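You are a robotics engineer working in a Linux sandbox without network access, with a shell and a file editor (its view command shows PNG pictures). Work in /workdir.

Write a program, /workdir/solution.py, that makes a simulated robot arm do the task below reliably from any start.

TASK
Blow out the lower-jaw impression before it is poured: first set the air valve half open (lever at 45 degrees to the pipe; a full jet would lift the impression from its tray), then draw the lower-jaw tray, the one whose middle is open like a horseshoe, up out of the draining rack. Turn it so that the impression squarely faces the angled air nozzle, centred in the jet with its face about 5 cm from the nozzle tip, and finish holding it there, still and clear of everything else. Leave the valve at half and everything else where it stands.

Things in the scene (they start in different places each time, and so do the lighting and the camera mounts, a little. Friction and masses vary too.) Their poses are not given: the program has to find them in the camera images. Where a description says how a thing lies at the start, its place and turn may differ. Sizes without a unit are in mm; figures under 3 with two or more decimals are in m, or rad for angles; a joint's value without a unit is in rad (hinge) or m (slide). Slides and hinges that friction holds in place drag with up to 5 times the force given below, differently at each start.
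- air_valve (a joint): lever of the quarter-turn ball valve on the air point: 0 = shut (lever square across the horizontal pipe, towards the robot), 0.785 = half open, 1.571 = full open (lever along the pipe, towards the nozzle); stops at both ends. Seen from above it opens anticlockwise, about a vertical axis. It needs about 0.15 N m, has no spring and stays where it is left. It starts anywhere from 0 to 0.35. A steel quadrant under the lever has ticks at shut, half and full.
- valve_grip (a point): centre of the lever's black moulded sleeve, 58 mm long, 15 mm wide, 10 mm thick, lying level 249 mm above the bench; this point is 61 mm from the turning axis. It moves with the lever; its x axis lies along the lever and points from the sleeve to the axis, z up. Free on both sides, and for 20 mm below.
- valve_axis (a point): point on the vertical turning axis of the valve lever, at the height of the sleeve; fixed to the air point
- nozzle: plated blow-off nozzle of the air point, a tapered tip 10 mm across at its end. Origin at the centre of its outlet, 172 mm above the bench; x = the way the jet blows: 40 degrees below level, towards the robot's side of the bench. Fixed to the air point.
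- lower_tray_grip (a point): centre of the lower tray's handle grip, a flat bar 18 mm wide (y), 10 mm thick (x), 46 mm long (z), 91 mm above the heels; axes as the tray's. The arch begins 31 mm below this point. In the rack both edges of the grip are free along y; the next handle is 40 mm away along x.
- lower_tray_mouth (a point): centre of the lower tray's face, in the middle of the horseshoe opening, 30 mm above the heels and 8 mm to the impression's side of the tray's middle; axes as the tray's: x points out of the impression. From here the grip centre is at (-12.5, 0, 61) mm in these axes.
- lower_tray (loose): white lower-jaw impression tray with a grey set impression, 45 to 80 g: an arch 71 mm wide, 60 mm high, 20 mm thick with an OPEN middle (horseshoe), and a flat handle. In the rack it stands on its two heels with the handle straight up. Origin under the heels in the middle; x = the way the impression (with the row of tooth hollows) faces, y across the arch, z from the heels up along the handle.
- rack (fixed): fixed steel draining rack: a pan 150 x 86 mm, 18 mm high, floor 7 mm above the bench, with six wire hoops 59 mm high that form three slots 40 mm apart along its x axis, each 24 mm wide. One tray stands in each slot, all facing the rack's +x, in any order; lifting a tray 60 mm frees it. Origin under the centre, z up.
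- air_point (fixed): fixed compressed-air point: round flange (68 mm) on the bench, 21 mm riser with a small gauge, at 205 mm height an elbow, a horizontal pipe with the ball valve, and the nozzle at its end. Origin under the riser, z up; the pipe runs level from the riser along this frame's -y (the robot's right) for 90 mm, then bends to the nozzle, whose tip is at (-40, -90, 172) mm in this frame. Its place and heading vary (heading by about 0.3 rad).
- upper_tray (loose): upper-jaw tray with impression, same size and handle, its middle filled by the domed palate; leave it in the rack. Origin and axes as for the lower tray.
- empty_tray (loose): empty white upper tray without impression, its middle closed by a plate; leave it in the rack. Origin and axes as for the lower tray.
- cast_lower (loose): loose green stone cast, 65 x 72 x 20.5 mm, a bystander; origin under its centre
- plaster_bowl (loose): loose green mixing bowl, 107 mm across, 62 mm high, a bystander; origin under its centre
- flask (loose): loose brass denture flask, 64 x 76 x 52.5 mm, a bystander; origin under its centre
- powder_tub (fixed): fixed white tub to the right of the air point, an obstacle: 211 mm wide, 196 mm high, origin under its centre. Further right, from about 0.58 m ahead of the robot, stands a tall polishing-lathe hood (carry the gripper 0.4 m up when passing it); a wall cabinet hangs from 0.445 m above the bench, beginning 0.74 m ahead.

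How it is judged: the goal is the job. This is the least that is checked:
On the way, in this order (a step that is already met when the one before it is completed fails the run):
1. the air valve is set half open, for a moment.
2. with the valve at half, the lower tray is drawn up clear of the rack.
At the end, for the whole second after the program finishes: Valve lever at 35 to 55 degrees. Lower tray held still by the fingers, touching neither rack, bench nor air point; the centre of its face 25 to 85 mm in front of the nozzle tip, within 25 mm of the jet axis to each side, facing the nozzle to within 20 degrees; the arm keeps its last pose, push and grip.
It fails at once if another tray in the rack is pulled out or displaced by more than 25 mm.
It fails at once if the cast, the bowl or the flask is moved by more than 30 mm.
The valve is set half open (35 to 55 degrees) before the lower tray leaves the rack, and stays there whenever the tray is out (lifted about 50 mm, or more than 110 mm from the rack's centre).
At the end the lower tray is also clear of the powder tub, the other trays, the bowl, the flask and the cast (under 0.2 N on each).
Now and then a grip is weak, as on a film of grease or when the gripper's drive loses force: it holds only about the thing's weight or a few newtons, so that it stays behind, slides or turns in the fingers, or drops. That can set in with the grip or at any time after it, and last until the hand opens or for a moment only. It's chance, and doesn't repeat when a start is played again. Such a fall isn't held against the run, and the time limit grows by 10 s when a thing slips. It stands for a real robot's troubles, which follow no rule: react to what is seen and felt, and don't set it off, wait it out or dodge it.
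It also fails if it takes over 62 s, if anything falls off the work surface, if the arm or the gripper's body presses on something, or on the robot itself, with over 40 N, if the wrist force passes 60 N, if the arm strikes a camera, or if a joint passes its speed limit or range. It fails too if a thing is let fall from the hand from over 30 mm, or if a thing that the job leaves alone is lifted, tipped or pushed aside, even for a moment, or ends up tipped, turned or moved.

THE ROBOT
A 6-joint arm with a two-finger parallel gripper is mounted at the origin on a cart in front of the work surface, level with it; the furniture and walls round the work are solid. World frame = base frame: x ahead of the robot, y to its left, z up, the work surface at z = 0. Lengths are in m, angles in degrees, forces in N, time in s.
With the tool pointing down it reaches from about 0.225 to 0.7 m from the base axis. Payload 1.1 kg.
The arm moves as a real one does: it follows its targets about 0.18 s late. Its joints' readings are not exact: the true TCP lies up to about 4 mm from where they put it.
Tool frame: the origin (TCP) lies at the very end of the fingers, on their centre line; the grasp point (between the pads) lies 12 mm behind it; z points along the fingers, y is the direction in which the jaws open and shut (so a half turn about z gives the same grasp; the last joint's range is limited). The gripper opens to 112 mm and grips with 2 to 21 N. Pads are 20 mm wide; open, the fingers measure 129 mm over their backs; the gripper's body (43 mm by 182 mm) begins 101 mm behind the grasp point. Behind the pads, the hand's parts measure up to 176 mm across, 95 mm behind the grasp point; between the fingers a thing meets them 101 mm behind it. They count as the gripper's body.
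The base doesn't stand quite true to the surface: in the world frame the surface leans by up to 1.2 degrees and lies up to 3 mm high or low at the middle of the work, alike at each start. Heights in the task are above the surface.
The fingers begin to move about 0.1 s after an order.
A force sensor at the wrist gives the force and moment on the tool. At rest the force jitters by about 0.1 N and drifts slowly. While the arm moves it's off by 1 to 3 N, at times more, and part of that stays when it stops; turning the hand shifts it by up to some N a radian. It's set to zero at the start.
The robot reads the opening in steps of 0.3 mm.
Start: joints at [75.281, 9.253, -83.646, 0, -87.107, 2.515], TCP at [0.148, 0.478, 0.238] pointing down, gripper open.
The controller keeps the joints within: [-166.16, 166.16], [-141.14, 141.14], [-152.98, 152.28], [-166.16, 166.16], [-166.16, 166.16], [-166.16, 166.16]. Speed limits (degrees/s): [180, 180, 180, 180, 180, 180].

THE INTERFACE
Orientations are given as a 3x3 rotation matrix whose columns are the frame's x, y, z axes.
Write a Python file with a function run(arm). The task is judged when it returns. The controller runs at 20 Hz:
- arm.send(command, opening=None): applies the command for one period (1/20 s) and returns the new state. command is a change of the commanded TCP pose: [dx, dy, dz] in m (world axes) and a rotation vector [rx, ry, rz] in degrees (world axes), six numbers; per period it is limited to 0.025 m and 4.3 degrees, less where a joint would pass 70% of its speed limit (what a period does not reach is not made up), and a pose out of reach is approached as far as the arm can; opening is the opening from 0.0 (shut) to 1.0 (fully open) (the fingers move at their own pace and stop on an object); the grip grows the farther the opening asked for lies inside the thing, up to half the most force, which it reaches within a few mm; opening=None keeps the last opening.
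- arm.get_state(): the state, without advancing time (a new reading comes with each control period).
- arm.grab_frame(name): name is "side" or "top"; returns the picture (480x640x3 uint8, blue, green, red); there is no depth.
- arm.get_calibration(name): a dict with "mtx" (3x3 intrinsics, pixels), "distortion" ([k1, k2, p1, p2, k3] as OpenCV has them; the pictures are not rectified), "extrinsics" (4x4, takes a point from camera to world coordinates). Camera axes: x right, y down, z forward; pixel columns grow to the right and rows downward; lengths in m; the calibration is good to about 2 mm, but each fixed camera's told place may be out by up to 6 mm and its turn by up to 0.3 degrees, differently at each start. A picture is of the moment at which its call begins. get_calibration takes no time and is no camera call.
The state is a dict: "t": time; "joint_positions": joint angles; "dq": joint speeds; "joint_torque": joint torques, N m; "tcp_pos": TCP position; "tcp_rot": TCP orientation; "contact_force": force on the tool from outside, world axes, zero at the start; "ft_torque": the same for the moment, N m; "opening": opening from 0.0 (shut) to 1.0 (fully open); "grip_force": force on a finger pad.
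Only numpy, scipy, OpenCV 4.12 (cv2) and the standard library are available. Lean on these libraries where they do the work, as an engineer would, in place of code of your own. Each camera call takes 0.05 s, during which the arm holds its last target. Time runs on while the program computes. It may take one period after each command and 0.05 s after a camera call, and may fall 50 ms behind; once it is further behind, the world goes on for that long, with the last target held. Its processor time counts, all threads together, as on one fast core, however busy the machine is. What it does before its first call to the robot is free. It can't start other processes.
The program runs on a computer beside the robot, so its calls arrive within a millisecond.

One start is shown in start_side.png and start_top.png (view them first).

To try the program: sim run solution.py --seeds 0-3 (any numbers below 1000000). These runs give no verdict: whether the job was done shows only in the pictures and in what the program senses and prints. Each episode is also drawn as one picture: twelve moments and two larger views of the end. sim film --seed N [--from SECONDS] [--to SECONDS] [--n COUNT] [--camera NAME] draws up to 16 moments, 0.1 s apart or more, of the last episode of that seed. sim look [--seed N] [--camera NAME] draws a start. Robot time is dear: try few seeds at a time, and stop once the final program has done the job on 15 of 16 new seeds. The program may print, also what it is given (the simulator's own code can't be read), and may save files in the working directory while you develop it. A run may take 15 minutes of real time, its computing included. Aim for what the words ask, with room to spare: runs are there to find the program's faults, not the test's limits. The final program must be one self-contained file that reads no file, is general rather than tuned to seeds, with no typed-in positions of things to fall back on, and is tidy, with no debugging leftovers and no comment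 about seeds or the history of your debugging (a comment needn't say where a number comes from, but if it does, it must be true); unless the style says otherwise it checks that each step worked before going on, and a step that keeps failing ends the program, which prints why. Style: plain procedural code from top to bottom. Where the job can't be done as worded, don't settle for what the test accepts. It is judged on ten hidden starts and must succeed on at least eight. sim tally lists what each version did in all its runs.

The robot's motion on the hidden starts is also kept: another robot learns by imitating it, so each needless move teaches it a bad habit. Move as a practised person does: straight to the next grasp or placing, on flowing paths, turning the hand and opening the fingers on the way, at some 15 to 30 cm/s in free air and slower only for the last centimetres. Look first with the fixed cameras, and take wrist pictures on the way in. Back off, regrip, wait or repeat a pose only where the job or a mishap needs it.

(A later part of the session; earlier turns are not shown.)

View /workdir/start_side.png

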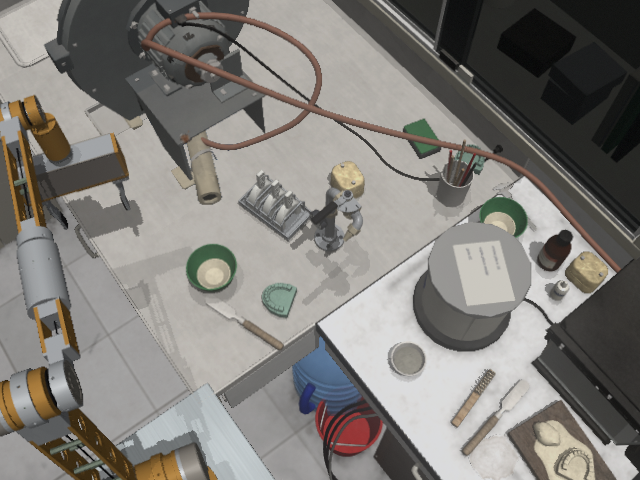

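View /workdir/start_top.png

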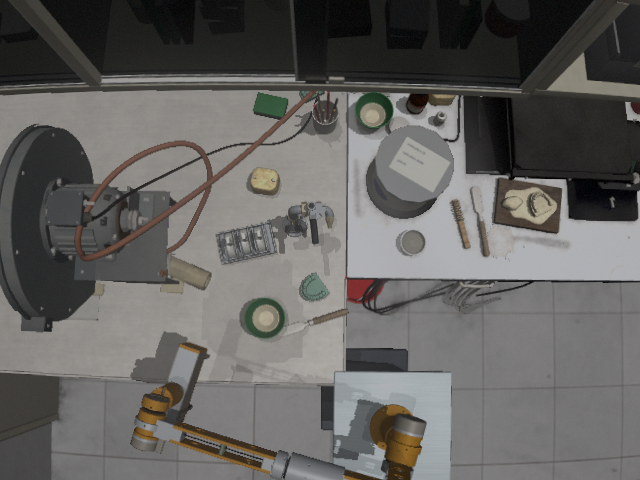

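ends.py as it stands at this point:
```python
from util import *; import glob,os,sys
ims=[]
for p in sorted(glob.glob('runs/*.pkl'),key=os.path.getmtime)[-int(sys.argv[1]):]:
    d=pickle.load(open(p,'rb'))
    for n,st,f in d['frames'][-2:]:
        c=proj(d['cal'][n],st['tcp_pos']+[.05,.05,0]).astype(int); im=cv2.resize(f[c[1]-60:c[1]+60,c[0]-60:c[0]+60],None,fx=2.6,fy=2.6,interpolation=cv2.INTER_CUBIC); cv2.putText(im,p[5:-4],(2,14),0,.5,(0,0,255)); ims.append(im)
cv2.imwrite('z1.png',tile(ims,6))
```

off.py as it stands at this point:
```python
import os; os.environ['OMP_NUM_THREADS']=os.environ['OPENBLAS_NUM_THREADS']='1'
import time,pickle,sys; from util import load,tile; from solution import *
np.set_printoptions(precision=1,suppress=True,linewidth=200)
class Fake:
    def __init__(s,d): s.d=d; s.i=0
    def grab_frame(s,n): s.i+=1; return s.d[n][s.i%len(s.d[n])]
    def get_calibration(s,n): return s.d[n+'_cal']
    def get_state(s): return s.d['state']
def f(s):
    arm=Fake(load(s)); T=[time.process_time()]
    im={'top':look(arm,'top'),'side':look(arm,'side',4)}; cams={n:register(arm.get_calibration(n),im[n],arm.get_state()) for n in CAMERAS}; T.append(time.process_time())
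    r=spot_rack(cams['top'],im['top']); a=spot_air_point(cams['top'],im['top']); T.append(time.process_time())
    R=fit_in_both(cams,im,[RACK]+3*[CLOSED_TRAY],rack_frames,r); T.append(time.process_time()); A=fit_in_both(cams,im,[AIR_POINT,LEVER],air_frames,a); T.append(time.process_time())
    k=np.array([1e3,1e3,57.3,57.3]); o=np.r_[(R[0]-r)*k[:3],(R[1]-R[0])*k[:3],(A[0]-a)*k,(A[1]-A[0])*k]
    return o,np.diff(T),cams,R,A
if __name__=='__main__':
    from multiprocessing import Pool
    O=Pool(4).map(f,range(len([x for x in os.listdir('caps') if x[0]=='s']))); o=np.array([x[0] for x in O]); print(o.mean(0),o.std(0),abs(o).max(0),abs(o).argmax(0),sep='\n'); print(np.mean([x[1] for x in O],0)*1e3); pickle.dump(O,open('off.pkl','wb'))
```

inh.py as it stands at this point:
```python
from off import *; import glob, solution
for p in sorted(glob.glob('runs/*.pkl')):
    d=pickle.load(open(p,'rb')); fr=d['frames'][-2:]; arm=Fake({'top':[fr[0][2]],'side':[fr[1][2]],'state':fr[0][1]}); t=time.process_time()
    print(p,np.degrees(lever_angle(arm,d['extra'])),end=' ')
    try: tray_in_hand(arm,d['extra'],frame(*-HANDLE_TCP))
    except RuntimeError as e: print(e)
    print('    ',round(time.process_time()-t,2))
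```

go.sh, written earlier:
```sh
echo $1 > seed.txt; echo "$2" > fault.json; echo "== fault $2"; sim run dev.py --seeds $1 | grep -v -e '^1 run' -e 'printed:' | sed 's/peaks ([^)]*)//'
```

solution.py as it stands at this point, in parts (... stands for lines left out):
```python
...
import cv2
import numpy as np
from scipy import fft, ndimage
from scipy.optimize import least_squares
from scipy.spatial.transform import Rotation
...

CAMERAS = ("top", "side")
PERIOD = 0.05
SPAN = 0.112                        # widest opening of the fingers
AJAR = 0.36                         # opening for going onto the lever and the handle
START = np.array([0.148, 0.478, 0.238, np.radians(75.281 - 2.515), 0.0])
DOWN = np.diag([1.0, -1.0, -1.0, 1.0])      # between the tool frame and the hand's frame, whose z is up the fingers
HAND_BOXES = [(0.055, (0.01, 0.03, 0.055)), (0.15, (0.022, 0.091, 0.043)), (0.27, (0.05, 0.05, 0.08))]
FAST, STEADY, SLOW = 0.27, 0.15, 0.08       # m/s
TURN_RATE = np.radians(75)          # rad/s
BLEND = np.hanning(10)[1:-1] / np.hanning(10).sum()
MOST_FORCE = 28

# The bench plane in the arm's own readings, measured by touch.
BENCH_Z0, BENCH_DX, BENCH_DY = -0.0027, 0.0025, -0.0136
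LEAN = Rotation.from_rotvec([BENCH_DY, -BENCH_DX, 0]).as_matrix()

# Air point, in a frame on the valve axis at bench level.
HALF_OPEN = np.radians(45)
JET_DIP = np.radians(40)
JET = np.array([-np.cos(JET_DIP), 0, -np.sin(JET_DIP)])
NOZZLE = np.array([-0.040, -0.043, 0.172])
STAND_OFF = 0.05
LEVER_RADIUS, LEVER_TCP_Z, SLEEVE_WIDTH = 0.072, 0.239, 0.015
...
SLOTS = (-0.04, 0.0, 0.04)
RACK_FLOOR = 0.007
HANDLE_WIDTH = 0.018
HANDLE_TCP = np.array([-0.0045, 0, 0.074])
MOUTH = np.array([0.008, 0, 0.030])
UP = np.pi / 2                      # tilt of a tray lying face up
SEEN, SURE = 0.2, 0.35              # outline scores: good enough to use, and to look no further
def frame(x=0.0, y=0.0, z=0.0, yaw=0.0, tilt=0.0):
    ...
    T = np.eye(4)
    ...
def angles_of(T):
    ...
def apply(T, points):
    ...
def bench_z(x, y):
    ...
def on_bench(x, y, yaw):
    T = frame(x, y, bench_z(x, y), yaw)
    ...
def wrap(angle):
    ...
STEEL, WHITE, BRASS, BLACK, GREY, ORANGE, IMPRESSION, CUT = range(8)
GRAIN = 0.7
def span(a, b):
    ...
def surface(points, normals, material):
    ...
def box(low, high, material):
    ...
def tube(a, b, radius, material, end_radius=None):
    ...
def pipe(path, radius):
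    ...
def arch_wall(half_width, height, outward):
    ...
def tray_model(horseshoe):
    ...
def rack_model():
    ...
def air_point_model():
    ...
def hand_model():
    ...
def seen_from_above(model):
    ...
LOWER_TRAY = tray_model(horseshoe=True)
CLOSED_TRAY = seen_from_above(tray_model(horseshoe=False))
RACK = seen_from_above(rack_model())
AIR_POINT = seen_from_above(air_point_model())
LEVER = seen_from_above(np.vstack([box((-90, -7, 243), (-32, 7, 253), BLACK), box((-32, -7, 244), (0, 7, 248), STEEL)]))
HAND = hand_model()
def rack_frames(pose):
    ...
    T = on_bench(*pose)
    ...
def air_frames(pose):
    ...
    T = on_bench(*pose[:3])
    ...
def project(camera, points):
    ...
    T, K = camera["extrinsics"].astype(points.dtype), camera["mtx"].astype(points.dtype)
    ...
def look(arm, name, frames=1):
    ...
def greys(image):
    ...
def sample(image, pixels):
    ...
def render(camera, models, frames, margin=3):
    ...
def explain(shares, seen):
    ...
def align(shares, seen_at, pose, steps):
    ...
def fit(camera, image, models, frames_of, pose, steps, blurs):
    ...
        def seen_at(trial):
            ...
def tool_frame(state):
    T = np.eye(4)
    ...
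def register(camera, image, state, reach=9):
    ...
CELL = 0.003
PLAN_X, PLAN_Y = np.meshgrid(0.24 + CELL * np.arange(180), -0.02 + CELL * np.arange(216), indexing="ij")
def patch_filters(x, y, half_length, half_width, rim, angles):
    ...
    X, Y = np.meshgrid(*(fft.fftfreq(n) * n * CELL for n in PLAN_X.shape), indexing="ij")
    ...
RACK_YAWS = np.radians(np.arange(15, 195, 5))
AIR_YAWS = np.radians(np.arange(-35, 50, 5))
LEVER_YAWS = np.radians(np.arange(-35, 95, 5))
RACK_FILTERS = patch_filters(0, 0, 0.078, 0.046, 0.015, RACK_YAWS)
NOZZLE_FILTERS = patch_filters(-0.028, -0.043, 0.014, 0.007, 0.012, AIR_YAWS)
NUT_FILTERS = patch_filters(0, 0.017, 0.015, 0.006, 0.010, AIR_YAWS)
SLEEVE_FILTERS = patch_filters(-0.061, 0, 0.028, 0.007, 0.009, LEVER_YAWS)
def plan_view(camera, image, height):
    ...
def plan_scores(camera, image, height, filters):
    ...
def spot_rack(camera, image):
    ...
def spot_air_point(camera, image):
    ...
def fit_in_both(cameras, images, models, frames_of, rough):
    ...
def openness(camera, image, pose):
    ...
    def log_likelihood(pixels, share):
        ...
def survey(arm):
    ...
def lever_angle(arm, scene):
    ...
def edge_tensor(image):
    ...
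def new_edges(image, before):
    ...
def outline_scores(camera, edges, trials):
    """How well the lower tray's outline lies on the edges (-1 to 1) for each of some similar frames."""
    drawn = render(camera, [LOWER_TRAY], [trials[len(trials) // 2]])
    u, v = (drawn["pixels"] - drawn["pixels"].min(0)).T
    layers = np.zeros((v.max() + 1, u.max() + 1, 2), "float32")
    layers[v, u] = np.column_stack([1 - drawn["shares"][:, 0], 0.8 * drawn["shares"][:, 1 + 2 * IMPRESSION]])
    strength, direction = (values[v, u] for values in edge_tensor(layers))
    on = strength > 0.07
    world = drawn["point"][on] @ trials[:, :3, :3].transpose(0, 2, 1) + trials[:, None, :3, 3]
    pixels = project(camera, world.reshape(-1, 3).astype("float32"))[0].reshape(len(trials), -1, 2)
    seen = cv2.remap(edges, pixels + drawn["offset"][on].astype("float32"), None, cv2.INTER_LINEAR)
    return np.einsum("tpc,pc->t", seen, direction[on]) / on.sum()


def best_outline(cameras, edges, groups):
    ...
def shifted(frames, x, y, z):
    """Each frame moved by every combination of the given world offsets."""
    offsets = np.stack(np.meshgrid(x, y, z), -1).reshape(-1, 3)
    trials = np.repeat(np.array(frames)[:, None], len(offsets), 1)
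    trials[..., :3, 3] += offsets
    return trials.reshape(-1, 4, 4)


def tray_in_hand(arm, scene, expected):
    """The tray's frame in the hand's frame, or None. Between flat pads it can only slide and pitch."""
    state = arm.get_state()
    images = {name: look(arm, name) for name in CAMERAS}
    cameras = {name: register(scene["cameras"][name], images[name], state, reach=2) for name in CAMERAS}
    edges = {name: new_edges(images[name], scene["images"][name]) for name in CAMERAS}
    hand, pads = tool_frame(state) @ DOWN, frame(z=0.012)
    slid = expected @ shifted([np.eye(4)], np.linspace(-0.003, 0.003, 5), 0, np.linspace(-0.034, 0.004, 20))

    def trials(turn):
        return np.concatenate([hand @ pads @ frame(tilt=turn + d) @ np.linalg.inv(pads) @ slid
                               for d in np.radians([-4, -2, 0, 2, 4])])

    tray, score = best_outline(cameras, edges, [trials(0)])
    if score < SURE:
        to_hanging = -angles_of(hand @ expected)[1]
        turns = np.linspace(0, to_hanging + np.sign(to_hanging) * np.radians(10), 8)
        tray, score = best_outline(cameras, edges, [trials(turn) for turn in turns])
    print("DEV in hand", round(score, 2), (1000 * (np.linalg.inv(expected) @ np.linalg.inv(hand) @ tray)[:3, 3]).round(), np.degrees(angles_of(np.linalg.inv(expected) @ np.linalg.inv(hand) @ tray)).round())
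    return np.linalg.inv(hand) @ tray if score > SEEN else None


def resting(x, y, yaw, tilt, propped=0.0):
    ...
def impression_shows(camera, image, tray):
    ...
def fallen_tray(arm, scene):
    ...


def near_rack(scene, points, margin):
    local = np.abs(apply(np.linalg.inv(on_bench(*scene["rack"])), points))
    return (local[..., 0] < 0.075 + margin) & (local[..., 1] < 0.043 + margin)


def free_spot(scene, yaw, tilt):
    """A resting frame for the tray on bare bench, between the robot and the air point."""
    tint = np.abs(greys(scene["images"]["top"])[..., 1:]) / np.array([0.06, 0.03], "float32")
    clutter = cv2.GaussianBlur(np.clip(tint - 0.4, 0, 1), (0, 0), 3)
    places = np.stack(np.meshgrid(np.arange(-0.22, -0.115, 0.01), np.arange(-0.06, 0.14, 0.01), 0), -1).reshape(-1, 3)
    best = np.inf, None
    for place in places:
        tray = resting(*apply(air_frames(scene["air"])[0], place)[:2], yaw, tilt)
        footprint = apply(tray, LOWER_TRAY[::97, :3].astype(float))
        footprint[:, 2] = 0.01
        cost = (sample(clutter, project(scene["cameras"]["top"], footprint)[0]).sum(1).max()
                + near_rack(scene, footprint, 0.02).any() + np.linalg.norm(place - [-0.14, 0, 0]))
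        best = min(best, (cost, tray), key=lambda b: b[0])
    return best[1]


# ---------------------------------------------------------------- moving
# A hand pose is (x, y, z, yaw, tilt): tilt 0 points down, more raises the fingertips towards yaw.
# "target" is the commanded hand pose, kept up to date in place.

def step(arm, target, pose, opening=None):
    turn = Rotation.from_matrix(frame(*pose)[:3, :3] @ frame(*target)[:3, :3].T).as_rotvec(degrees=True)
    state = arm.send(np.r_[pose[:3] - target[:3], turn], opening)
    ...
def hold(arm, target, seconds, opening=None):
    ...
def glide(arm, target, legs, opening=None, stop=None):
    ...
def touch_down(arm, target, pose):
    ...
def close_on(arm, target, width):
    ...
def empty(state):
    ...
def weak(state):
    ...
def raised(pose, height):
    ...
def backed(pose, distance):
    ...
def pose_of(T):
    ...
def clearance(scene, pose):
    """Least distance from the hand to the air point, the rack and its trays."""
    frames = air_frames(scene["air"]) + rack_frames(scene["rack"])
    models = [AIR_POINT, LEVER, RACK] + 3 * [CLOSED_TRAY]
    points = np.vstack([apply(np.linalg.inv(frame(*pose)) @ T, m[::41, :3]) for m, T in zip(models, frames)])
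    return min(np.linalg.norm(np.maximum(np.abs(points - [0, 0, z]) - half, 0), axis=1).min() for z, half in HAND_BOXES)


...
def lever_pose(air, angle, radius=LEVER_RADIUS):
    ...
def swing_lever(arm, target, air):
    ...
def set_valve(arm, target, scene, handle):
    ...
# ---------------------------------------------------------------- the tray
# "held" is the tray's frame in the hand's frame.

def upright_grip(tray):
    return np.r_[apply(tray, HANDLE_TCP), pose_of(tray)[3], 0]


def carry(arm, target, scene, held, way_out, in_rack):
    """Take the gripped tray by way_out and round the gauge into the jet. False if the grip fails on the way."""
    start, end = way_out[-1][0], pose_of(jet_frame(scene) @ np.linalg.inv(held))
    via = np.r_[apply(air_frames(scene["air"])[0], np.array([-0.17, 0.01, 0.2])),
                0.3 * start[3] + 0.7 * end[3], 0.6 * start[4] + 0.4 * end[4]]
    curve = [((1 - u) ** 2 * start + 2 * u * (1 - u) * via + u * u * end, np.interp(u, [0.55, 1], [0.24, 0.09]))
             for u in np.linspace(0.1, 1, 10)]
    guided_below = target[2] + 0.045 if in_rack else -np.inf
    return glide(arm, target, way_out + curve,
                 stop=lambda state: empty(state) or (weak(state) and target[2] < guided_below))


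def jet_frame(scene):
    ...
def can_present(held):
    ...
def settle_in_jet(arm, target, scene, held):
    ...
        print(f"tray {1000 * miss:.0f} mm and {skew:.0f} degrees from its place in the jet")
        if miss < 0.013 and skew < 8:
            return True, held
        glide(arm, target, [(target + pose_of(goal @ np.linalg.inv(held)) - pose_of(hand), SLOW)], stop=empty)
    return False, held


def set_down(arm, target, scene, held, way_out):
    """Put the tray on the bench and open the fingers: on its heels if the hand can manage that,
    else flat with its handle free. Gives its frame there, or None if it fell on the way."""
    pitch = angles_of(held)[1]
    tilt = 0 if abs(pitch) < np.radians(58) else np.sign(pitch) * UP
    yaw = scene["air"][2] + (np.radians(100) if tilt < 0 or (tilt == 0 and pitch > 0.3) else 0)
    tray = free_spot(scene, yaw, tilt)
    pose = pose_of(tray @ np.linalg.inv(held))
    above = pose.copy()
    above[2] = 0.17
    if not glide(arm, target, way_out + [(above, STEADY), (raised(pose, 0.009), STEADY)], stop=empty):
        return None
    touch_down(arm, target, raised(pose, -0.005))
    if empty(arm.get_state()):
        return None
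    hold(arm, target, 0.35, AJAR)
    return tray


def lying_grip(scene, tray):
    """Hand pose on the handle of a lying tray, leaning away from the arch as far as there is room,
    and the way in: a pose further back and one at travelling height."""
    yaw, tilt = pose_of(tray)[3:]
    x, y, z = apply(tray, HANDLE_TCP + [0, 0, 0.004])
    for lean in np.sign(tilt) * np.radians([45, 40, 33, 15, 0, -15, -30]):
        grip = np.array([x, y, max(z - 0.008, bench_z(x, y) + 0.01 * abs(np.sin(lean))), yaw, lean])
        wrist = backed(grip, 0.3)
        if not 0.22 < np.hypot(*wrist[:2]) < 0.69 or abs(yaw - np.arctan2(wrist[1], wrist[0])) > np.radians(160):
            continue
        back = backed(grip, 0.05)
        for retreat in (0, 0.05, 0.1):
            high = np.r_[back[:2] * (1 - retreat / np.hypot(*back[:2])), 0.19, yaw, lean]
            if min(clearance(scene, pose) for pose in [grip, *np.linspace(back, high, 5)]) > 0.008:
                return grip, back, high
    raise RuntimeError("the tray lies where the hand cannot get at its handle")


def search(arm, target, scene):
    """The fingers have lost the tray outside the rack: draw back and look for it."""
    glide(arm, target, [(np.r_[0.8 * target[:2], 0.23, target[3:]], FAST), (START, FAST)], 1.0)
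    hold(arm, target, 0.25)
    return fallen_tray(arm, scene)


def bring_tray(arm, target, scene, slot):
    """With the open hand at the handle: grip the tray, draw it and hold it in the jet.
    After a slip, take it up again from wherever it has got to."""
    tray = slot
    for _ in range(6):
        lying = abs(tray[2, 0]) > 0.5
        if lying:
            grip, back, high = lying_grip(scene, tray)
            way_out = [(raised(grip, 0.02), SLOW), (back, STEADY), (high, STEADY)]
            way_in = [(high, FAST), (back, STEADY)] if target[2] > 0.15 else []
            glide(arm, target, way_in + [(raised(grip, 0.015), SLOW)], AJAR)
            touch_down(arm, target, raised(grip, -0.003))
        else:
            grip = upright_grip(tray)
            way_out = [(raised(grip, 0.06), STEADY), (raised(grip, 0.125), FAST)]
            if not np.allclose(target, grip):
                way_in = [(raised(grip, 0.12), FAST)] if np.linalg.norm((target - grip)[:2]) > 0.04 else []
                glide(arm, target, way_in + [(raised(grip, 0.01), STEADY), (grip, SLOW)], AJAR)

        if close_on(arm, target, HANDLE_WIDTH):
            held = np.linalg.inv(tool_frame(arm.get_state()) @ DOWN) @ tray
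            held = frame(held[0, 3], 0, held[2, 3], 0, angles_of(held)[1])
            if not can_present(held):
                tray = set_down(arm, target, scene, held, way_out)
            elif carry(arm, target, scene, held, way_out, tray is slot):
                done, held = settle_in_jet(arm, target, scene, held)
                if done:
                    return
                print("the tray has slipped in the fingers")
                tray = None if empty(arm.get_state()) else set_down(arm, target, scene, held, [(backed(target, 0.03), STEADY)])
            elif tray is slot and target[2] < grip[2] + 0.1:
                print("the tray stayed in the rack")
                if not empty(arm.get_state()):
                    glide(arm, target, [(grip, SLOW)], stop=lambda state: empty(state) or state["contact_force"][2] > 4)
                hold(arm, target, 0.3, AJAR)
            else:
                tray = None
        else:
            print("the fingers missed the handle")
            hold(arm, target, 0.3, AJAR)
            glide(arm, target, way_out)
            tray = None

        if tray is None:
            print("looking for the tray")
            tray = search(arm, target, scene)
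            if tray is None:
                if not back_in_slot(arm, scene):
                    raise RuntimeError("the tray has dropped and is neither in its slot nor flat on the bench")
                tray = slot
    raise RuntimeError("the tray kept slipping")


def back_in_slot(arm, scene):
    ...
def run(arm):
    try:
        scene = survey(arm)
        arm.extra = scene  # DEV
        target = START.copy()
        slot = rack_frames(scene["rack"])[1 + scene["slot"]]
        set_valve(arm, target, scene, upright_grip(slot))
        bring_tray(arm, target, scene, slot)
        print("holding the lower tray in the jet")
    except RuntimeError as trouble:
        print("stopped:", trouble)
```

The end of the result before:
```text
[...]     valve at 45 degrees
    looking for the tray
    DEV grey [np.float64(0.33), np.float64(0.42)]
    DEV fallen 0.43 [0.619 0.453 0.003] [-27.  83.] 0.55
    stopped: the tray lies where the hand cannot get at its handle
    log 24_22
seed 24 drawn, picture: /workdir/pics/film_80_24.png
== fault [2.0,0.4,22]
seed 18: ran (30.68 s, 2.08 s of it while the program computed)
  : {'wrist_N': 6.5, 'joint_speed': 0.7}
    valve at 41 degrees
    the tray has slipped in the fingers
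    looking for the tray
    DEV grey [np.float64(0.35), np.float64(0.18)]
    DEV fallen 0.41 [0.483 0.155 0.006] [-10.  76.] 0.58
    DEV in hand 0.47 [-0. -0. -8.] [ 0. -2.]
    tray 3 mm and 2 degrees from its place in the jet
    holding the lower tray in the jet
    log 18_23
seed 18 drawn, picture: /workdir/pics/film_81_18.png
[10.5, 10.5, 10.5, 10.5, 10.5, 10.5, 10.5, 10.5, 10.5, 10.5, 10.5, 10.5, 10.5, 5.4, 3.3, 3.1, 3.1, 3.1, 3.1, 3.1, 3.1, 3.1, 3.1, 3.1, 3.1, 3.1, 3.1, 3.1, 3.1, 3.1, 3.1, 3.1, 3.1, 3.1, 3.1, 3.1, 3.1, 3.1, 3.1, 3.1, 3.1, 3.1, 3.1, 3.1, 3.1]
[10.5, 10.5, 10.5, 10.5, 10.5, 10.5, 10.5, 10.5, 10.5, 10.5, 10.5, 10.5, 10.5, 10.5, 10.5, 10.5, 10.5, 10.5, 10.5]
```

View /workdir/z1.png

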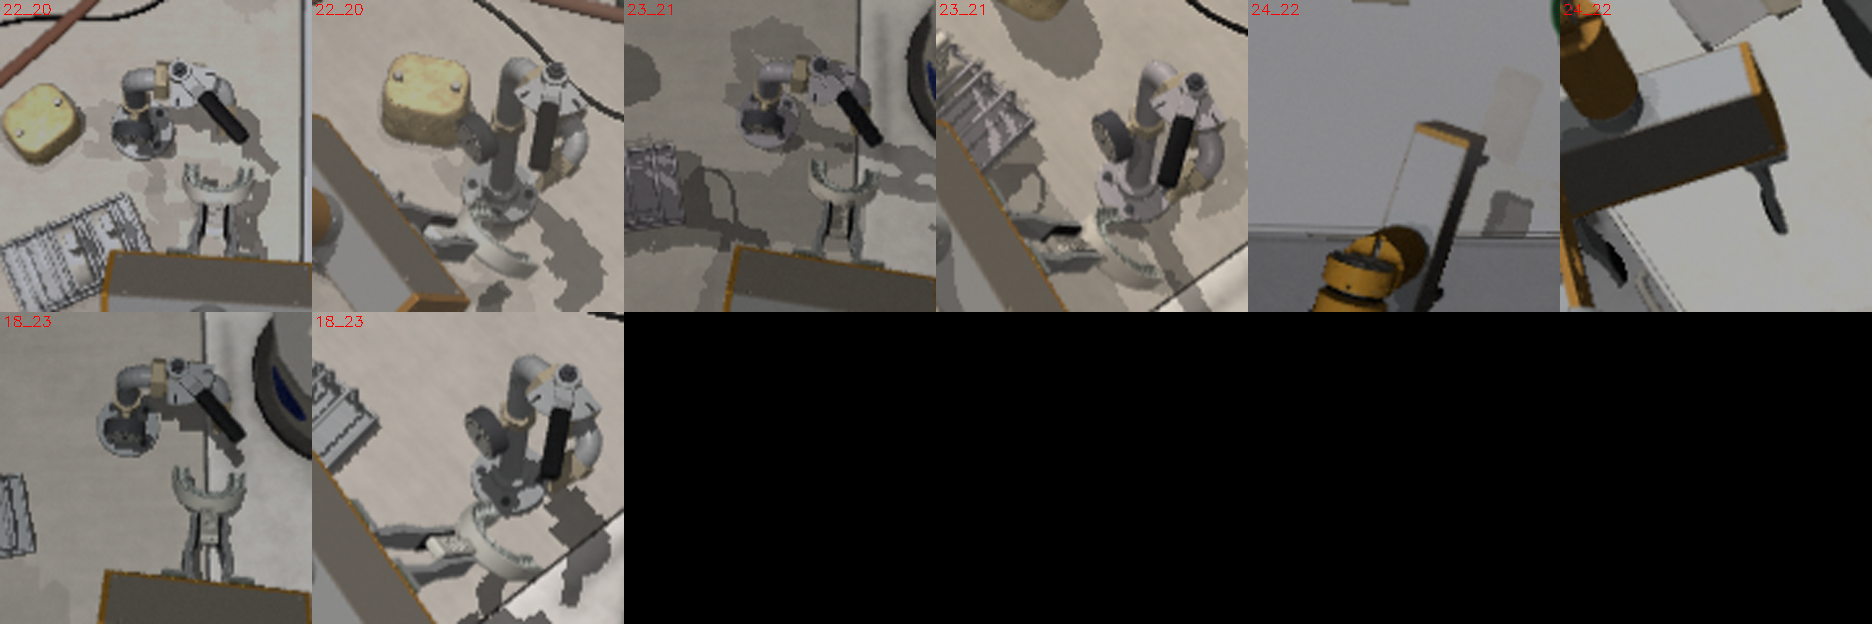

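```bash
cd /workdir; bash go.sh 25 '[1.6,9,18.06]'; bash go.sh 26 '[1.9,0.7,18.075]'; python3 ends.py 2; cat > lev.py <<'E'
from off import *; import glob
for p in sorted(glob.glob('runs/*_*.pkl'),key=os.path.getmtime):
    d=pickle.load(open(p,'rb')); sc=d['extra']; o=[]
    for n,st,f in d['frames'][-2:]:
        q=fit(sc['cameras'][n],greys(look(Fake({n:[f]}),n)),[AIR_POINT,LEVER],air_frames,[*sc['air'][:3],HALF_OPEN],[.001,.001,.015,.015],(1.2,0,0)); o+=[q[3],q[2]+q[3]-sc['air'][2]]
    print(p,np.degrees([sc['air'][3]]+o))
E
python3 lev.py
```

View /workdir/z1.png

```text
== fault [1.6,9,18.06]
seed 25: ran (39.36 s, 2.36 s of it while the program computed)
  : {'wrist_N': 6.89, 'joint_speed': 0.75}
    valve at 43 degrees
    DEV in hand 0.22 [-60.   0.  12.] [  0. -41.]
    the tray has slipped in the fingers
    the fingers missed the handle
    looking for the tray
    DEV grey [np.float64(0.24), np.float64(0.16)]
    DEV fallen 0.52 [0.461 0.198 0.006] [-61.  91.] 0.44
    DEV in hand 0.47 [-4.  0. -8.] [ 0. -4.]
    tray 5 mm and 5 degrees from its place in the jet
    holding the lower tray in the jet
    log 25_24
seed 25 drawn, picture: /workdir/pics/film_82_25.png
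== fault [1.9,0.7,18.075]
seed 26: ran (56.35 s, 2.25 s of it while the program computed)
  : {'wrist_N': 9.54, 'joint_speed': 0.5}
    valve at 44 degrees
    DEV in hand 0.2 [-25.   0. -16.] [  0. -12.]
    the tray has slipped in the fingers
    the fingers missed the handle
    looking for the tray
    DEV grey [np.float64(-0.01), np.float64(-0.03)]
    DEV fallen 0.35 [0.5   0.198 0.006] [ 20. -90.] 0.54
    stopped: the tray kept slipping
    log 26_25
seed 26 drawn, picture: /workdir/pics/film_83_26.png
runs/16_12.pkl [44.  43.4 46.3 46.1 47. ]
runs/17_13.pkl [44.  45.3 46.3 44.4 45.2]
runs/18_14.pkl [42.  43.2 44.9 43.4 44.1]
runs/19_15.pkl [44.  44.4 45.8 43.7 45. ]
runs/17_16.pkl [44.  45.4 46.3 44.2 45.2]
runs/19_17.pkl [44.  44.2 45.6 42.9 44.5]
runs/20_18.pkl [45.  45.  46.9 44.  45. ]
runs/21_19.pkl [46.  44.9 46.9 44.8 45.7]
runs/22_20.pkl [44.  45.6 46.7 44.1 44.9]
runs/23_21.pkl [44.  44.2 45.4 44.  44.8]
runs/24_22.pkl [45.  43.6 46.1 46.6 46.7]
runs/18_23.pkl [41.  43.2 44.6 43.1 43.9]
runs/25_24.pkl [43.  52.2 53.9 44.7 46.6]
runs/26_25.pkl [44.  46.1 46.8 45.4 46.7]
```

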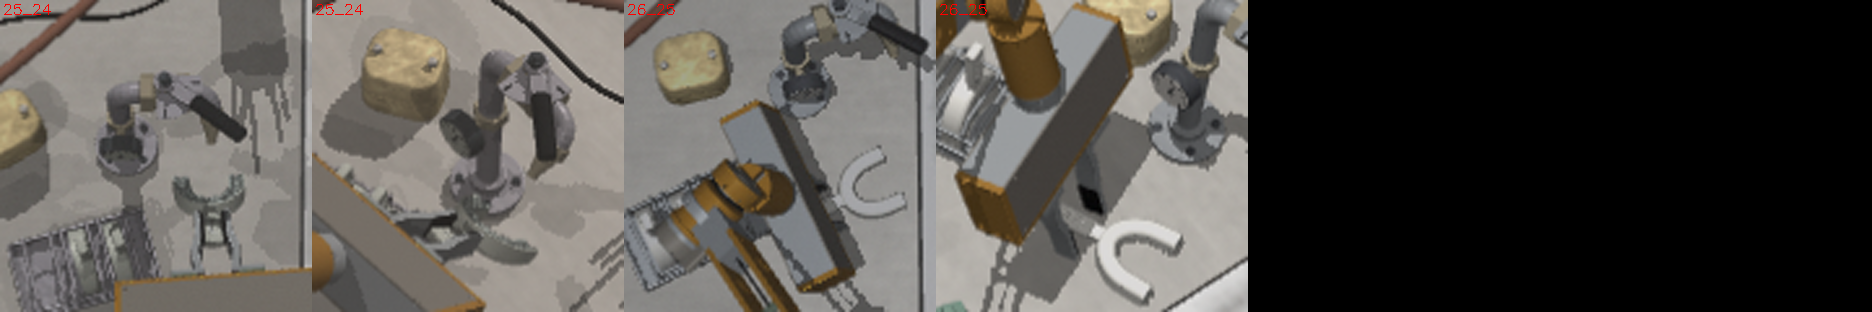

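```bash
cd /workdir; cat > clr.py <<'E'
from off import *; import glob, solution
def job(p):
    d=pickle.load(open(p,'rb')); sc=d['extra']; L=[st for c,o,st in d['log']]
    i0=next(i for i,s in enumerate(L) if s['tcp_pos'][2]<.2); out=[]
    pts=np.vstack([apply(T,m[::23,:3]) for m,T in zip([AIR_POINT,LEVER],air_frames(sc['air']))])
    for s in L[i0::2]:
        q=apply(np.linalg.inv(tool_frame(s)@DOWN),pts)
        c=[np.linalg.norm(np.maximum(np.abs(q-[0,0,z])-h,0),axis=1).min() for z,h in HAND_BOXES]; out.append((min(c),np.argmin(c),s))
    c,k,s=min(out,key=lambda o:o[0])
    return '%s min %.0f box %d t %.1f'%(p,c*1e3,k,s['t']),1e3*apply(np.linalg.inv(air_frames(sc['air'])[0]),s['tcp_pos']),np.degrees(angles_of(tool_frame(s)@DOWN))
from multiprocessing import Pool
for r in Pool(4).map(job,sorted(glob.glob(sys.argv[1]),key=os.path.getmtime)): print(*r)
E
python3 - <<'E'
import pickle,glob,numpy as np
for p in glob.glob('runs/???????.pkl'):
    d=pickle.load(open(p,'rb')); d['extra']['air'][3]=.785; pickle.dump(d,open(p,'wb'))
E
python3 clr.py 'runs/*.pkl'; python3 -c "
from off import *
ims=[]
for k in ('25_24','26_25'):
  d=pickle.load(open('runs/%s.pkl'%k,'rb'))
  for n,st,f in d['frames'][6:8]:
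    c=project(d['extra']['cameras'][n],st['tcp_pos'][None])[0][0].astype(int)-40; ims.append(cv2.resize(f[c[1]:c[1]+80,c[0]:c[0]+80],None,fx=6,fy=6,interpolation=cv2.INTER_CUBIC))
  for c,o,st in d['log'][::2]:
    if 11<st['t']<19 and st['tcp_pos'][2]<.11: print('%.2f'%st['t'],(st['tcp_pos']*1e3).round(),np.degrees(angles_of(tool_frame(st)@DOWN)).round(),st['contact_force'].round(1),'%.1f %.1f'%(st['opening']*112,st['grip_force']))
cv2.imwrite('z1.png',tile(ims,4))
"
```

View /workdir/z1.png

```text
runs/16_12.pkl min 61 box 1 t 11.9 [-133.7   49.8  196.4] [53.3 18.4]
runs/17_13.pkl min 51 box 1 t 9.6 [-141.5   35.9  200.7] [55.  13.6]
runs/18_14.pkl min 22 box 2 t 28.1 [-147.4    5.4   74.5] [ 0.5 -0.2]
runs/19_15.pkl min 62 box 1 t 9.7 [-149.    41.1  196.8] [36.9 18.1]
runs/17_16.pkl min 40 box 1 t 31.3 [-123.8  -59.3  169.3] [ 0.6 -0.8]
runs/19_17.pkl min 13 box 1 t 32.0 [-138.5   -5.1  112.8] [93.7  0. ]
runs/20_18.pkl min 0 box 1 t 50.3 [-119.7   -7.8   80.9] [104.4  -6.6]
runs/21_19.pkl min 51 box 1 t 9.6 [-114.3   57.2  199.7] [46.2 16.8]
runs/22_20.pkl min 60 box 1 t 9.7 [-156.6   47.5  199.8] [55.5 14.9]
runs/23_21.pkl min 52 box 1 t 9.3 [-134.2   44.7  198.6] [41.4 16.4]
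runs/24_22.pkl min 80 box 1 t 9.9 [-115.6  116.5  205.9] [71. 11.]
runs/18_23.pkl min 0 box 1 t 26.3 [-136.1   -6.9   74. ] [90.3  3.9]
runs/25_24.pkl min 0 box 1 t 34.4 [-128.9  -28.3   79.3] [102.1  -3.4]
runs/26_25.pkl min 1 box 1 t 30.9 [-138.5   56.5   26.8] [115.6  14.4]
runs/1978476.pkl min 46 box 1 t 9.5 [-117.4   49.1  199.4] [45.3 17.3]
runs/1943911.pkl min 53 box 1 t 9.3 [-131.8   52.6  199.2] [47.2 15.6]
runs/1989215.pkl min 32 box 1 t 7.5 [-125.    43.    81.8] [112.3   0. ]
runs/1963124.pkl min 60 box 1 t 10.1 [-137.2   36.4  193.3] [45.7 20.7]
runs/1973218.pkl min 52 box 1 t 9.3 [-120.5   54.   198.6] [52.2 16.7]
runs/1963498.pkl min 57 box 1 t 9.8 [-132.3   49.5  196.6] [49.4 18.4]
runs/1973302.pkl min 61 box 1 t 10.2 [-140.    40.9  194.2] [42.6 20.3]
runs/1970359.pkl min 59 box 1 t 10.3 [-137.8   34.8  192.6] [51.  21.6]
runs/1940063.pkl min 53 box 1 t 10.1 [-126.9   53.4  196.1] [58.5 18.6]
runs/1968622.pkl min 58 box 1 t 9.8 [-132.7   38.7  194.9] [44.4 19.8]
runs/1986070.pkl min 57 box 1 t 10.0 [-125.6   51.2  195.6] [49.6 18.9]
runs/1963383.pkl min 53 box 1 t 9.7 [-143.4   39.9  196.6] [51.4 17.5]
11.66 [496. 224. 108.] [ 2. 42.] [-0.2  0.8  0.3] 18.2 0.0
11.76 [495. 224.  98.] [ 2. 42.] [-0.1  0.4  0.5] 18.2 0.0
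11.86 [495. 224.  93.] [ 2. 42.] [-0.6  0.4  0.2] 18.2 0.0
11.96 [496. 224.  91.] [ 2. 42.] [-0.3  0.4  0.1] 18.2 0.0
12.06 [496. 224.  90.] [ 2. 42.] [-0.6  0.1  0.1] 18.2 0.0
12.16 [496. 224.  90.] [ 2. 42.] [-0.4  0.3  0.1] 18.2 0.0
12.26 [496. 224.  89.] [ 2. 42.] [-0.6  0.3  0.1] 18.2 0.0
12.36 [496. 224.  89.] [ 2. 42.] [-0.3  0.1  0.3] 18.2 0.0
12.46 [496. 224.  87.] [ 2. 42.] [-0.4  0.1  0.2] 18.2 0.0
12.56 [496. 224.  86.] [ 2. 42.] [-0.2  0.2  0.6] 18.2 0.0
12.66 [496. 224.  84.] [ 2. 42.] [-0.4  0.2  0.2] 18.2 0.0
12.76 [496. 224.  83.] [ 2. 42.] [-0.2  0.1  0.3] 18.2 0.0
12.86 [496. 224.  81.] [ 2. 42.] [-0.2  0.2  0.6] 18.2 0.0
12.96 [496. 224.  80.] [ 2. 42.] [-0.5  0.1  0.2] 18.2 0.0
13.06 [496. 224.  78.] [ 2. 42.] [-0.4  0.2  0.3] 18.2 0.0
13.16 [496. 224.  77.] [ 2. 42.] [-0.4  0.2  0.1] 18.2 0.0
13.26 [496. 224.  76.] [ 2. 42.] [-0.2  0.3  0.2] 18.2 0.0
13.36 [496. 224.  75.] [ 2. 42.] [-0.3  0.2  0.2] 18.2 0.0
13.46 [496. 224.  75.] [ 2. 42.] [-0.3  0.3  0.3] 21.1 0.0
13.56 [496. 224.  75.] [ 2. 42.] [-0.3  0.4  0.3] 32.7 0.0
13.66 [496. 224.  75.] [ 2. 42.] [-0.2  0.4  0.3] 39.3 0.0
13.76 [496. 224.  75.] [ 2. 42.] [-0.4  0.3  0.3] 40.3 0.0
13.86 [494. 223.  73.] [ 2. 41.] [-0.9  0.1 -0.2] 40.3 0.0
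13.96 [493. 222.  72.] [ 2. 39.] [-0.5  0.1 -0.1] 40.3 0.0
14.06 [493. 221.  73.] [ 2. 36.] [-0.8  1.  -0.3] 40.3 0.0
14.16 [495. 218.  74.] [ 2. 32.] [-0.8 -0.2  0.1] 40.3 0.0
14.26 [495. 216.  74.] [ 2. 26.] [0.3 0.5 0.8] 40.3 0.0
14.36 [494. 217.  75.] [ 1. 19.] [-0.1  0.6  1. ] 40.3 0.0
14.46 [494. 218.  75.] [ 2. 12.] [0.1 0.8 1. ] 40.3 0.0
14.56 [494. 218.  74.] [2. 8.] [0.  0.6 1.1] 40.3 0.0
14.66 [492. 219.  71.] [2. 5.] [-0.2  0.  -0.1] 40.3 0.0
14.76 [492. 220.  69.] [2. 4.] [-0.4  0.4 -0.2] 40.3 0.0
14.86 [492. 220.  69.] [2. 4.] [-0.1  0.2  0.2] 37.3 0.0
14.96 [492. 221.  69.] [2. 4.] [-0.3  0.5  0.7] 25.8 0.0
15.06 [493. 221.  70.] [2. 4.] [-0.3  0.3  0.3] 12.5 0.0
15.16 [493. 221.  70.] [2. 4.] [-0.2  0.5  0.3] 2.0 0.0
15.26 [493. 221.  70.] [2. 4.] [-0.3  0.3  0.4] 0.3 0.0
15.36 [493. 221.  70.] [2. 4.] [-0.4  0.4  0.3] 0.3 0.0
15.46 [493. 221.  70.] [2. 4.] [-0.4  0.3  0.3] 8.9 0.0
15.56 [493. 221.  70.] [2. 4.] [-0.3  0.3  0.3] 21.5 0.0
15.66 [493. 221.  70.] [2. 4.] [-0.4  0.4  0.2] 35.0 0.0
15.76 [493. 221.  70.] [2. 3.] [-0.3  0.3  0.1] 39.6 0.0
15.86 [492. 221.  72.] [2. 3.] [-0.6 -0.  -0.2] 40.3 0.0
15.96 [492. 221.  80.] [2. 3.] [-0.1 -0.2 -0.5] 40.3 0.0
16.06 [493. 221.  93.] [2. 3.] [-0.6  0.2  0.5] 40.3 0.0
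16.16 [493. 221. 108.] [2. 3.] [-0.   0.2 -0.5] 40.3 0.0
12.16 [543. 189. 106.] [16. 13.] [-0.6  0.5 -1.6] 17.8 10.5
12.26 [544. 188. 101.] [16. 13.] [-0.2  0.  -0.9] 17.8 10.5
12.36 [544. 189. 100.] [16. 13.] [ 0.1  0.2 -0.8] 17.8 10.5
12.46 [544. 189.  99.] [16. 13.] [-0.  -0.1 -0.8] 17.8 10.5
12.56 [544. 189.  99.] [16. 13.] [ 0.1  0.  -0.6] 17.8 10.5
12.66 [544. 189.  99.] [16. 13.] [-0.1  0.  -0.6] 17.8 10.5
12.76 [543. 189.  98.] [16. 13.] [ 0.   0.2 -0.4] 17.8 10.5
12.86 [543. 189.  96.] [16. 13.] [-0.2 -0.2 -0.9] 17.8 10.5
12.96 [543. 189.  95.] [16. 13.] [-0.1 -0.1 -0.7] 17.8 10.5
13.06 [543. 189.  93.] [16. 13.] [ 0.1 -0.  -0.5] 17.8 10.5
13.16 [543. 189.  92.] [16. 13.] [ 0.2  0.1 -0.6] 17.8 10.5
13.26 [543. 189.  90.] [16. 13.] [ 0.   0.3 -0.7] 17.8 10.5
13.36 [543. 189.  89.] [16. 13.] [-0.   0.1 -0.5] 17.8 10.5
13.46 [543. 189.  87.] [16. 13.] [-0.2  0.2 -0.7] 17.8 10.5
13.56 [543. 189.  86.] [16. 13.] [ 0.2  0.4 -0.4] 17.8 10.5
13.66 [543. 189.  85.] [16. 13.] [ 0.   0.  -0.9] 17.8 10.5
13.76 [543. 189.  85.] [16. 13.] [ 0.   0.2 -1.1] 17.8 10.5
13.86 [543. 189.  85.] [16. 13.] [ 0.1 -0.  -0.4] 26.4 0.0
13.96 [543. 189.  85.] [16. 13.] [ 0.   0.2 -0.3] 37.6 0.0
14.06 [543. 189.  85.] [16. 13.] [-0.2  0.2 -0.1] 40.0 0.0
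14.16 [543. 189.  85.] [16. 13.] [0.3 0.4 0.5] 40.3 0.0
14.26 [540. 189.  82.] [16. 12.] [-0.2  0.7 -0.3] 40.3 0.0
14.36 [539. 189.  81.] [16.  9.] [-0.2 -0.1 -0.1] 40.3 0.0
14.46 [539. 189.  79.] [16.  5.] [-1.  -0.2  0.8] 40.3 0.0
14.56 [538. 188.  75.] [16.  2.] [-0.2 -0.  -0.2] 40.3 0.0
14.66 [537. 188.  71.] [16.  1.] [-0.2 -0.3 -0.4] 40.3 0.0
14.76 [537. 188.  70.] [16.  0.] [0.1 0.2 0. ] 40.3 0.0
14.86 [538. 188.  70.] [16.  0.] [ 0.1 -0.3 -0.1] 32.0 0.0
14.96 [538. 188.  70.] [16. -0.] [-0.  -0.3 -0.2] 19.2 0.0
15.06 [538. 188.  71.] [16.  0.] [ 0.1 -0.1 -0.2] 5.9 0.0
15.16 [538. 188.  71.] [16.  0.] [-0.1 -0.2 -0.2] 0.7 0.0
15.26 [538. 188.  71.] [16. -0.] [-0.  -0.1 -0.4] 0.3 0.0
15.36 [538. 188.  71.] [16. -0.] [-0.  -0.2 -0.3] 3.3 0.0
15.46 [538. 188.  71.] [16. -0.] [-0.  -0.1 -0.2] 15.2 0.0
15.56 [538. 188.  71.] [16. -0.] [-0.1 -0.  -0.2] 28.4 0.0
15.66 [538. 188.  71.] [16. -0.] [-0.3  0.  -0.1] 38.3 0.0
15.76 [538. 188.  71.] [16. -0.] [-0.2 -0.3 -0.2] 40.0 0.0
15.86 [538. 187.  75.] [16. -0.] [-0.5  0.3 -1. ] 40.3 0.0
15.96 [538. 188.  86.] [16. -0.] [-0.2  0.5  0.1] 40.3 0.0
16.06 [538. 188. 101.] [16. -0.] [-0.6  0.4 -0. ] 40.3 0.0
```

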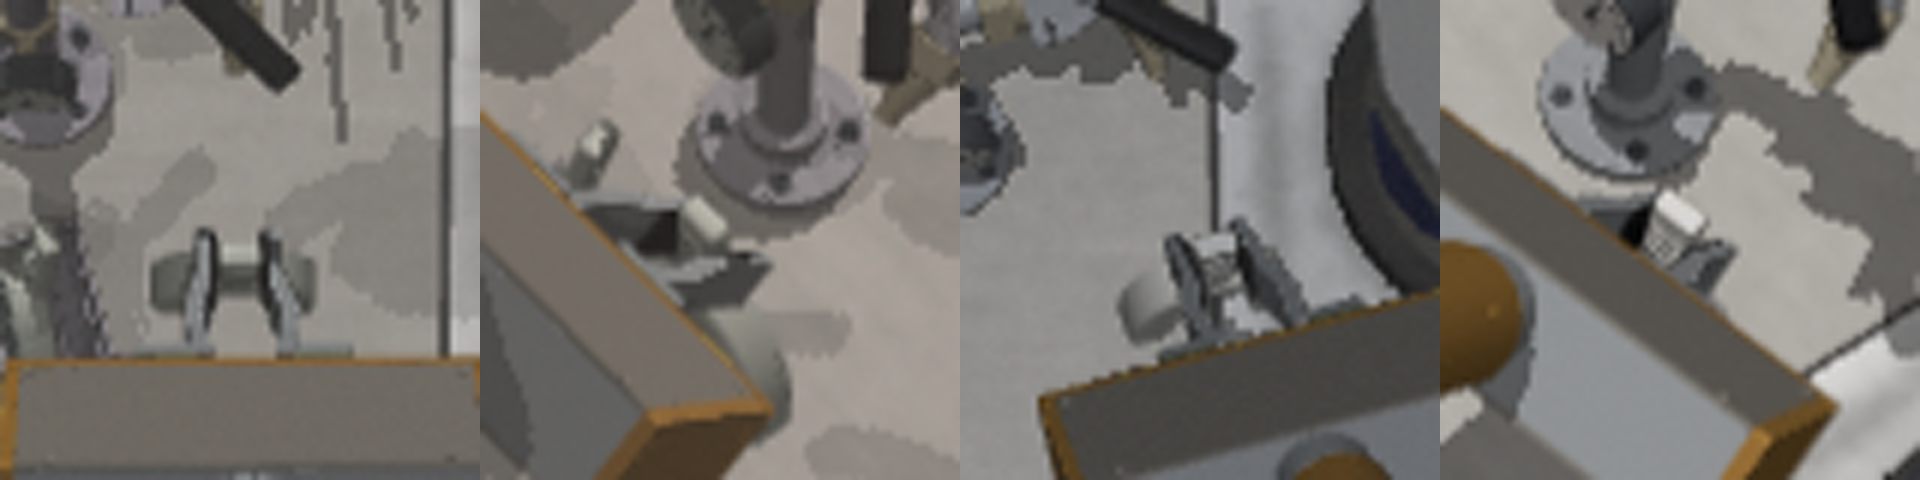

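```bash
cd /workdir; python3 - <<'E'
s=open('part2.py').read()
s=s.replace('''    layers = np.zeros((v.max() + 1, u.max() + 1, 2), "float32")
    layers[v, u] = np.column_stack([1 - drawn["shares"][:, 0], 0.8 * drawn["shares"][:, 1 + 2 * IMPRESSION]])
''','''    layers = np.zeros((v.max() + 1, u.max() + 1, 3), "float32")
    layers[v, u] = drawn["shares"][:, [0, 1 + 2 * IMPRESSION, 2 + 2 * WHITE]] * [1, 0.8, 0.9] - [1, 0, 0]
''')
s=s.replace('''    hand, pads = tool_frame(state) @ DOWN, frame(z=0.012)
''','''    hand, pads = tool_frame(state) @ DOWN, frame(z=0.012)
    for name in CAMERAS:
        edges[name][hidden_by_hand(cameras[name], hand)] = 0
''')
s=s.replace('''def tray_in_hand(''','''def hidden_by_hand(camera, hand):
    """Mask of the pixels that the fingers, shut on the handle, and the hand's body cover."""
    mask, corners = np.zeros((480, 640), "uint8"), np.argwhere(np.ones((2, 2, 2))) * 2 - 1
    for centre, half in [((0, y, 0.055), (0.012, 0.007, 0.057)) for y in (-0.015, 0.015)] + HAND_BOXES[1:]:
        pixels = project(camera, apply(hand, centre + corners * half))[0]
        cv2.fillConvexPoly(mask, cv2.convexHull(pixels.round().astype("int32")), 1)
    return mask > 0


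def tray_in_hand(''')
s=s.replace("np.abs(points - [0, 0, z]) - half, 0), axis=1).min() for z, half in HAND_BOXES)","np.abs(points - centre) - half, 0), axis=1).min()\n               for centre, half in HAND_BOXES)")
a=s.index('def free_spot('); b=s.index('# ---------------------------------------------------------------- moving')
s=s[:a]+'''def free_spots(scene, yaw, tilt):
    """Resting frames for the tray between the robot and the air point, those on the barest bench first."""
    tint = np.abs(greys(scene["images"]["top"])[..., 1:]) / np.array([0.06, 0.03], "float32")
    clutter = cv2.GaussianBlur(np.clip(tint - 0.4, 0, 1), (0, 0), 3)
    spots, costs = [], []
    for x in np.arange(-0.25, -0.115, 0.01):
        for y in np.arange(-0.06, 0.15, 0.015):
            spots.append(resting(*apply(air_frames(scene["air"])[0], np.array([x, y, 0]))[:2], yaw, tilt))
            footprint = apply(spots[-1], LOWER_TRAY[::97, :3].astype(float)) * [1, 1, 0]
            costs.append(sample(clutter, project(scene["cameras"]["top"], footprint)[0]).sum(1).max()
                         + near_rack(scene, footprint, 0.02).any() + np.hypot(x + 0.14, y))
    return [spots[i] for i in np.argsort(costs) if costs[i] < 0.8]


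'''+s[b:]
a=s.index('def set_down('); b=s.index('def search(')
s=s[:a]+'''def set_down(arm, target, scene, held, way_out):
    """Put the tray on the bench and open the fingers: on its heels if the hand can manage that,
    else flat with its handle towards the robot. Gives its frame there, or None if it fell on the way."""
    pitch = angles_of(held)[1]
    if abs(pitch) < np.radians(58):
        tilt, turn = 0, np.radians(100) * (pitch > 0.3)
    else:
        tilt, turn = np.sign(pitch) * UP, np.radians(150) * (pitch < 0)
    for tray in free_spots(scene, scene["air"][2] + turn, tilt):
        pose = pose_of(tray @ np.linalg.inv(held))
        regrip = flat_grip(tray, LEANS[0]) if tilt else upright_grip(tray)
        if min(clearance(scene, raised(p, h)) for p in (pose, regrip) for h in (-0.01, 0.05, 0.1)) > 0.02:
            break
    else:
        raise RuntimeError("there is no room to set the tray down")
    above = np.r_[pose[:2], TRAVEL_Z, pose[3:]]
    if not glide(arm, target, way_out + [(above, STEADY), (raised(pose, 0.014), STEADY)], stop=empty):
        return None
    touch_down(arm, target, raised(pose, -0.025))
    if empty(arm.get_state()):
        return None
    hold(arm, target, 0.35, AJAR)
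    return tray


def way_to_flat(scene, tray):
    """Hand poses for a lying tray: at the handle, leaning back as far as there is room,
    a little way off, and at travelling height."""
    for lean in LEANS:
        grip = flat_grip(tray, lean)
        back, wrist = backed(grip, 0.05), backed(grip, 0.3)
        if not 0.22 < np.hypot(*wrist[:2]) < 0.7 or abs(grip[3] - np.arctan2(wrist[1], wrist[0])) > np.radians(160):
            continue
        for inward in (1, 0.9, 0.8):
            high = np.r_[inward * back[:2], TRAVEL_Z, back[3:]]
            if min(clearance(scene, pose) for pose in [grip, *np.linspace(back, high, 6)]) > 0.012:
                return grip, back, high
    raise RuntimeError("the tray lies where the hand cannot get at its handle")


'''+s[b:]
s=s.replace('''def carry(''','''def flat_grip(tray, lean):
    """Hand pose on the handle of a lying tray, leaning away from the arch."""
    (yaw, tilt), (x, y, z) = pose_of(tray)[3:], apply(tray, HANDLE_TCP + [0, 0, 0.004])
    return np.array([x, y, max(z - 0.008, bench_z(x, y) + 0.01 * abs(np.sin(lean))), yaw, np.sign(tilt) * lean])


def carry(''').replace("lying_grip(scene, tray)","way_to_flat(scene, tray)").replace("0.8 * target[:2], 0.23,","0.8 * target[:2], TRAVEL_Z,")
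s=s.replace('''        print("holding the lower''','''        if abs(lever_angle(arm, scene) - HALF_OPEN) > np.radians(9):
            raise RuntimeError("the valve has been moved from half open")
        print("holding the lower''')
open('part2.py','w').write(s)
s=open('part1.py').read()
s=s.replace("HAND_BOXES = [(0.055, (0.01, 0.03, 0.055)), (0.15, (0.022, 0.091, 0.043)), (0.27, (0.05, 0.05, 0.08))]","""HAND_BOXES = [((0, 0, 0.055), (0.01, 0.03, 0.055)),        # centre and half size: fingers,
              ((0, 0, 0.15), (0.023, 0.093, 0.043)),       # body,
              ((0, 0, 0.27), (0.05, 0.05, 0.08))]          # wrist""").replace("MOST_FORCE = 28\n","MOST_FORCE = 28                     # N\nTRAVEL_Z = 0.22\nLEANS = np.radians([45, 39, 33, 15, 0, -15, -30])          # of the hand over a lying tray, best first\n")
open('part1.py','w').write(s)
E
cat part1.py part2.py > solution.py; sed -i 's/q-\[0,0,z\]/q-z/' clr.py
cat > inh.py <<'E'
from off import *; import glob, solution
for p in sorted(glob.glob('runs/*.pkl')):
    d=pickle.load(open(p,'rb')); fr=d['frames'][6:8] if '_' in p else d['frames'][-2:]
    if abs(angles_of(tool_frame(fr[0][1])@DOWN)[1]-.7)>.2: continue
    arm=Fake({'top':[fr[0][2]],'side':[fr[1][2]],'state':fr[0][1]}); print(p,end=' '); tray_in_hand(arm,d['extra'],frame(*-HANDLE_TCP))
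E
python3 inh.py
```

```text
runs/16_12.pkl DEV in hand 0.33 [-8. -0. -8.] [ 0. -4.]
runs/17_13.pkl DEV in hand 0.36 [-0.  0. -0.] [ 0. -2.]
runs/17_16.pkl DEV in hand 0.05 [-62.  -0.  21.] [ -0. -47.]
runs/1940063.pkl DEV in hand 0.32 [-2.  0. -0.] [ 0. -2.]
runs/1943911.pkl DEV in hand 0.36 [-5. -0. -0.] [-0. -4.]
runs/1963124.pkl DEV in hand 0.33 [-3.  0. -0.] [-0. -4.]
runs/1963383.pkl DEV in hand 0.33 [-3.  0.  2.] [ 0. -4.]
runs/1963498.pkl DEV in hand 0.34 [ -5.  -0. -14.] [ 0. -2.]
runs/1968622.pkl DEV in hand 0.33 [-3. -0. -2.] [ 0. -2.]
runs/1970359.pkl DEV in hand 0.31 [-3.  0. -2.] [-0. -2.]
runs/1973218.pkl DEV in hand 0.36 [-5.  0. -4.] [-0. -4.]
runs/1973302.pkl DEV in hand 0.07 [-25.   0.   6.] [  0. -16.]
runs/1978476.pkl DEV in hand 0.31 [-5.  0. -4.] [-0. -2.]
runs/1986070.pkl DEV in hand 0.33 [-3.  0. -4.] [ 0. -2.]
runs/1989215.pkl DEV in hand 0.36 [-2.  0. -2.] [ 0. -2.]
runs/19_15.pkl DEV in hand 0.11 [-19.  -0.   5.] [ -0. -11.]
runs/19_17.pkl DEV in hand 0.11 [-19.   0.   5.] [  0. -11.]
runs/22_20.pkl DEV in hand 0.33 [-2.  0. -4.] [ 0. -2.]
runs/23_21.pkl DEV in hand 0.33 [-3.  0. -4.] [ 0. -2.]
runs/25_24.pkl DEV in hand 0.21 [-60.   0.  12.] [  0. -42.]
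runs/26_25.pkl DEV in hand 0.12 [-55.  -0.  16.] [  0. -40.]
```

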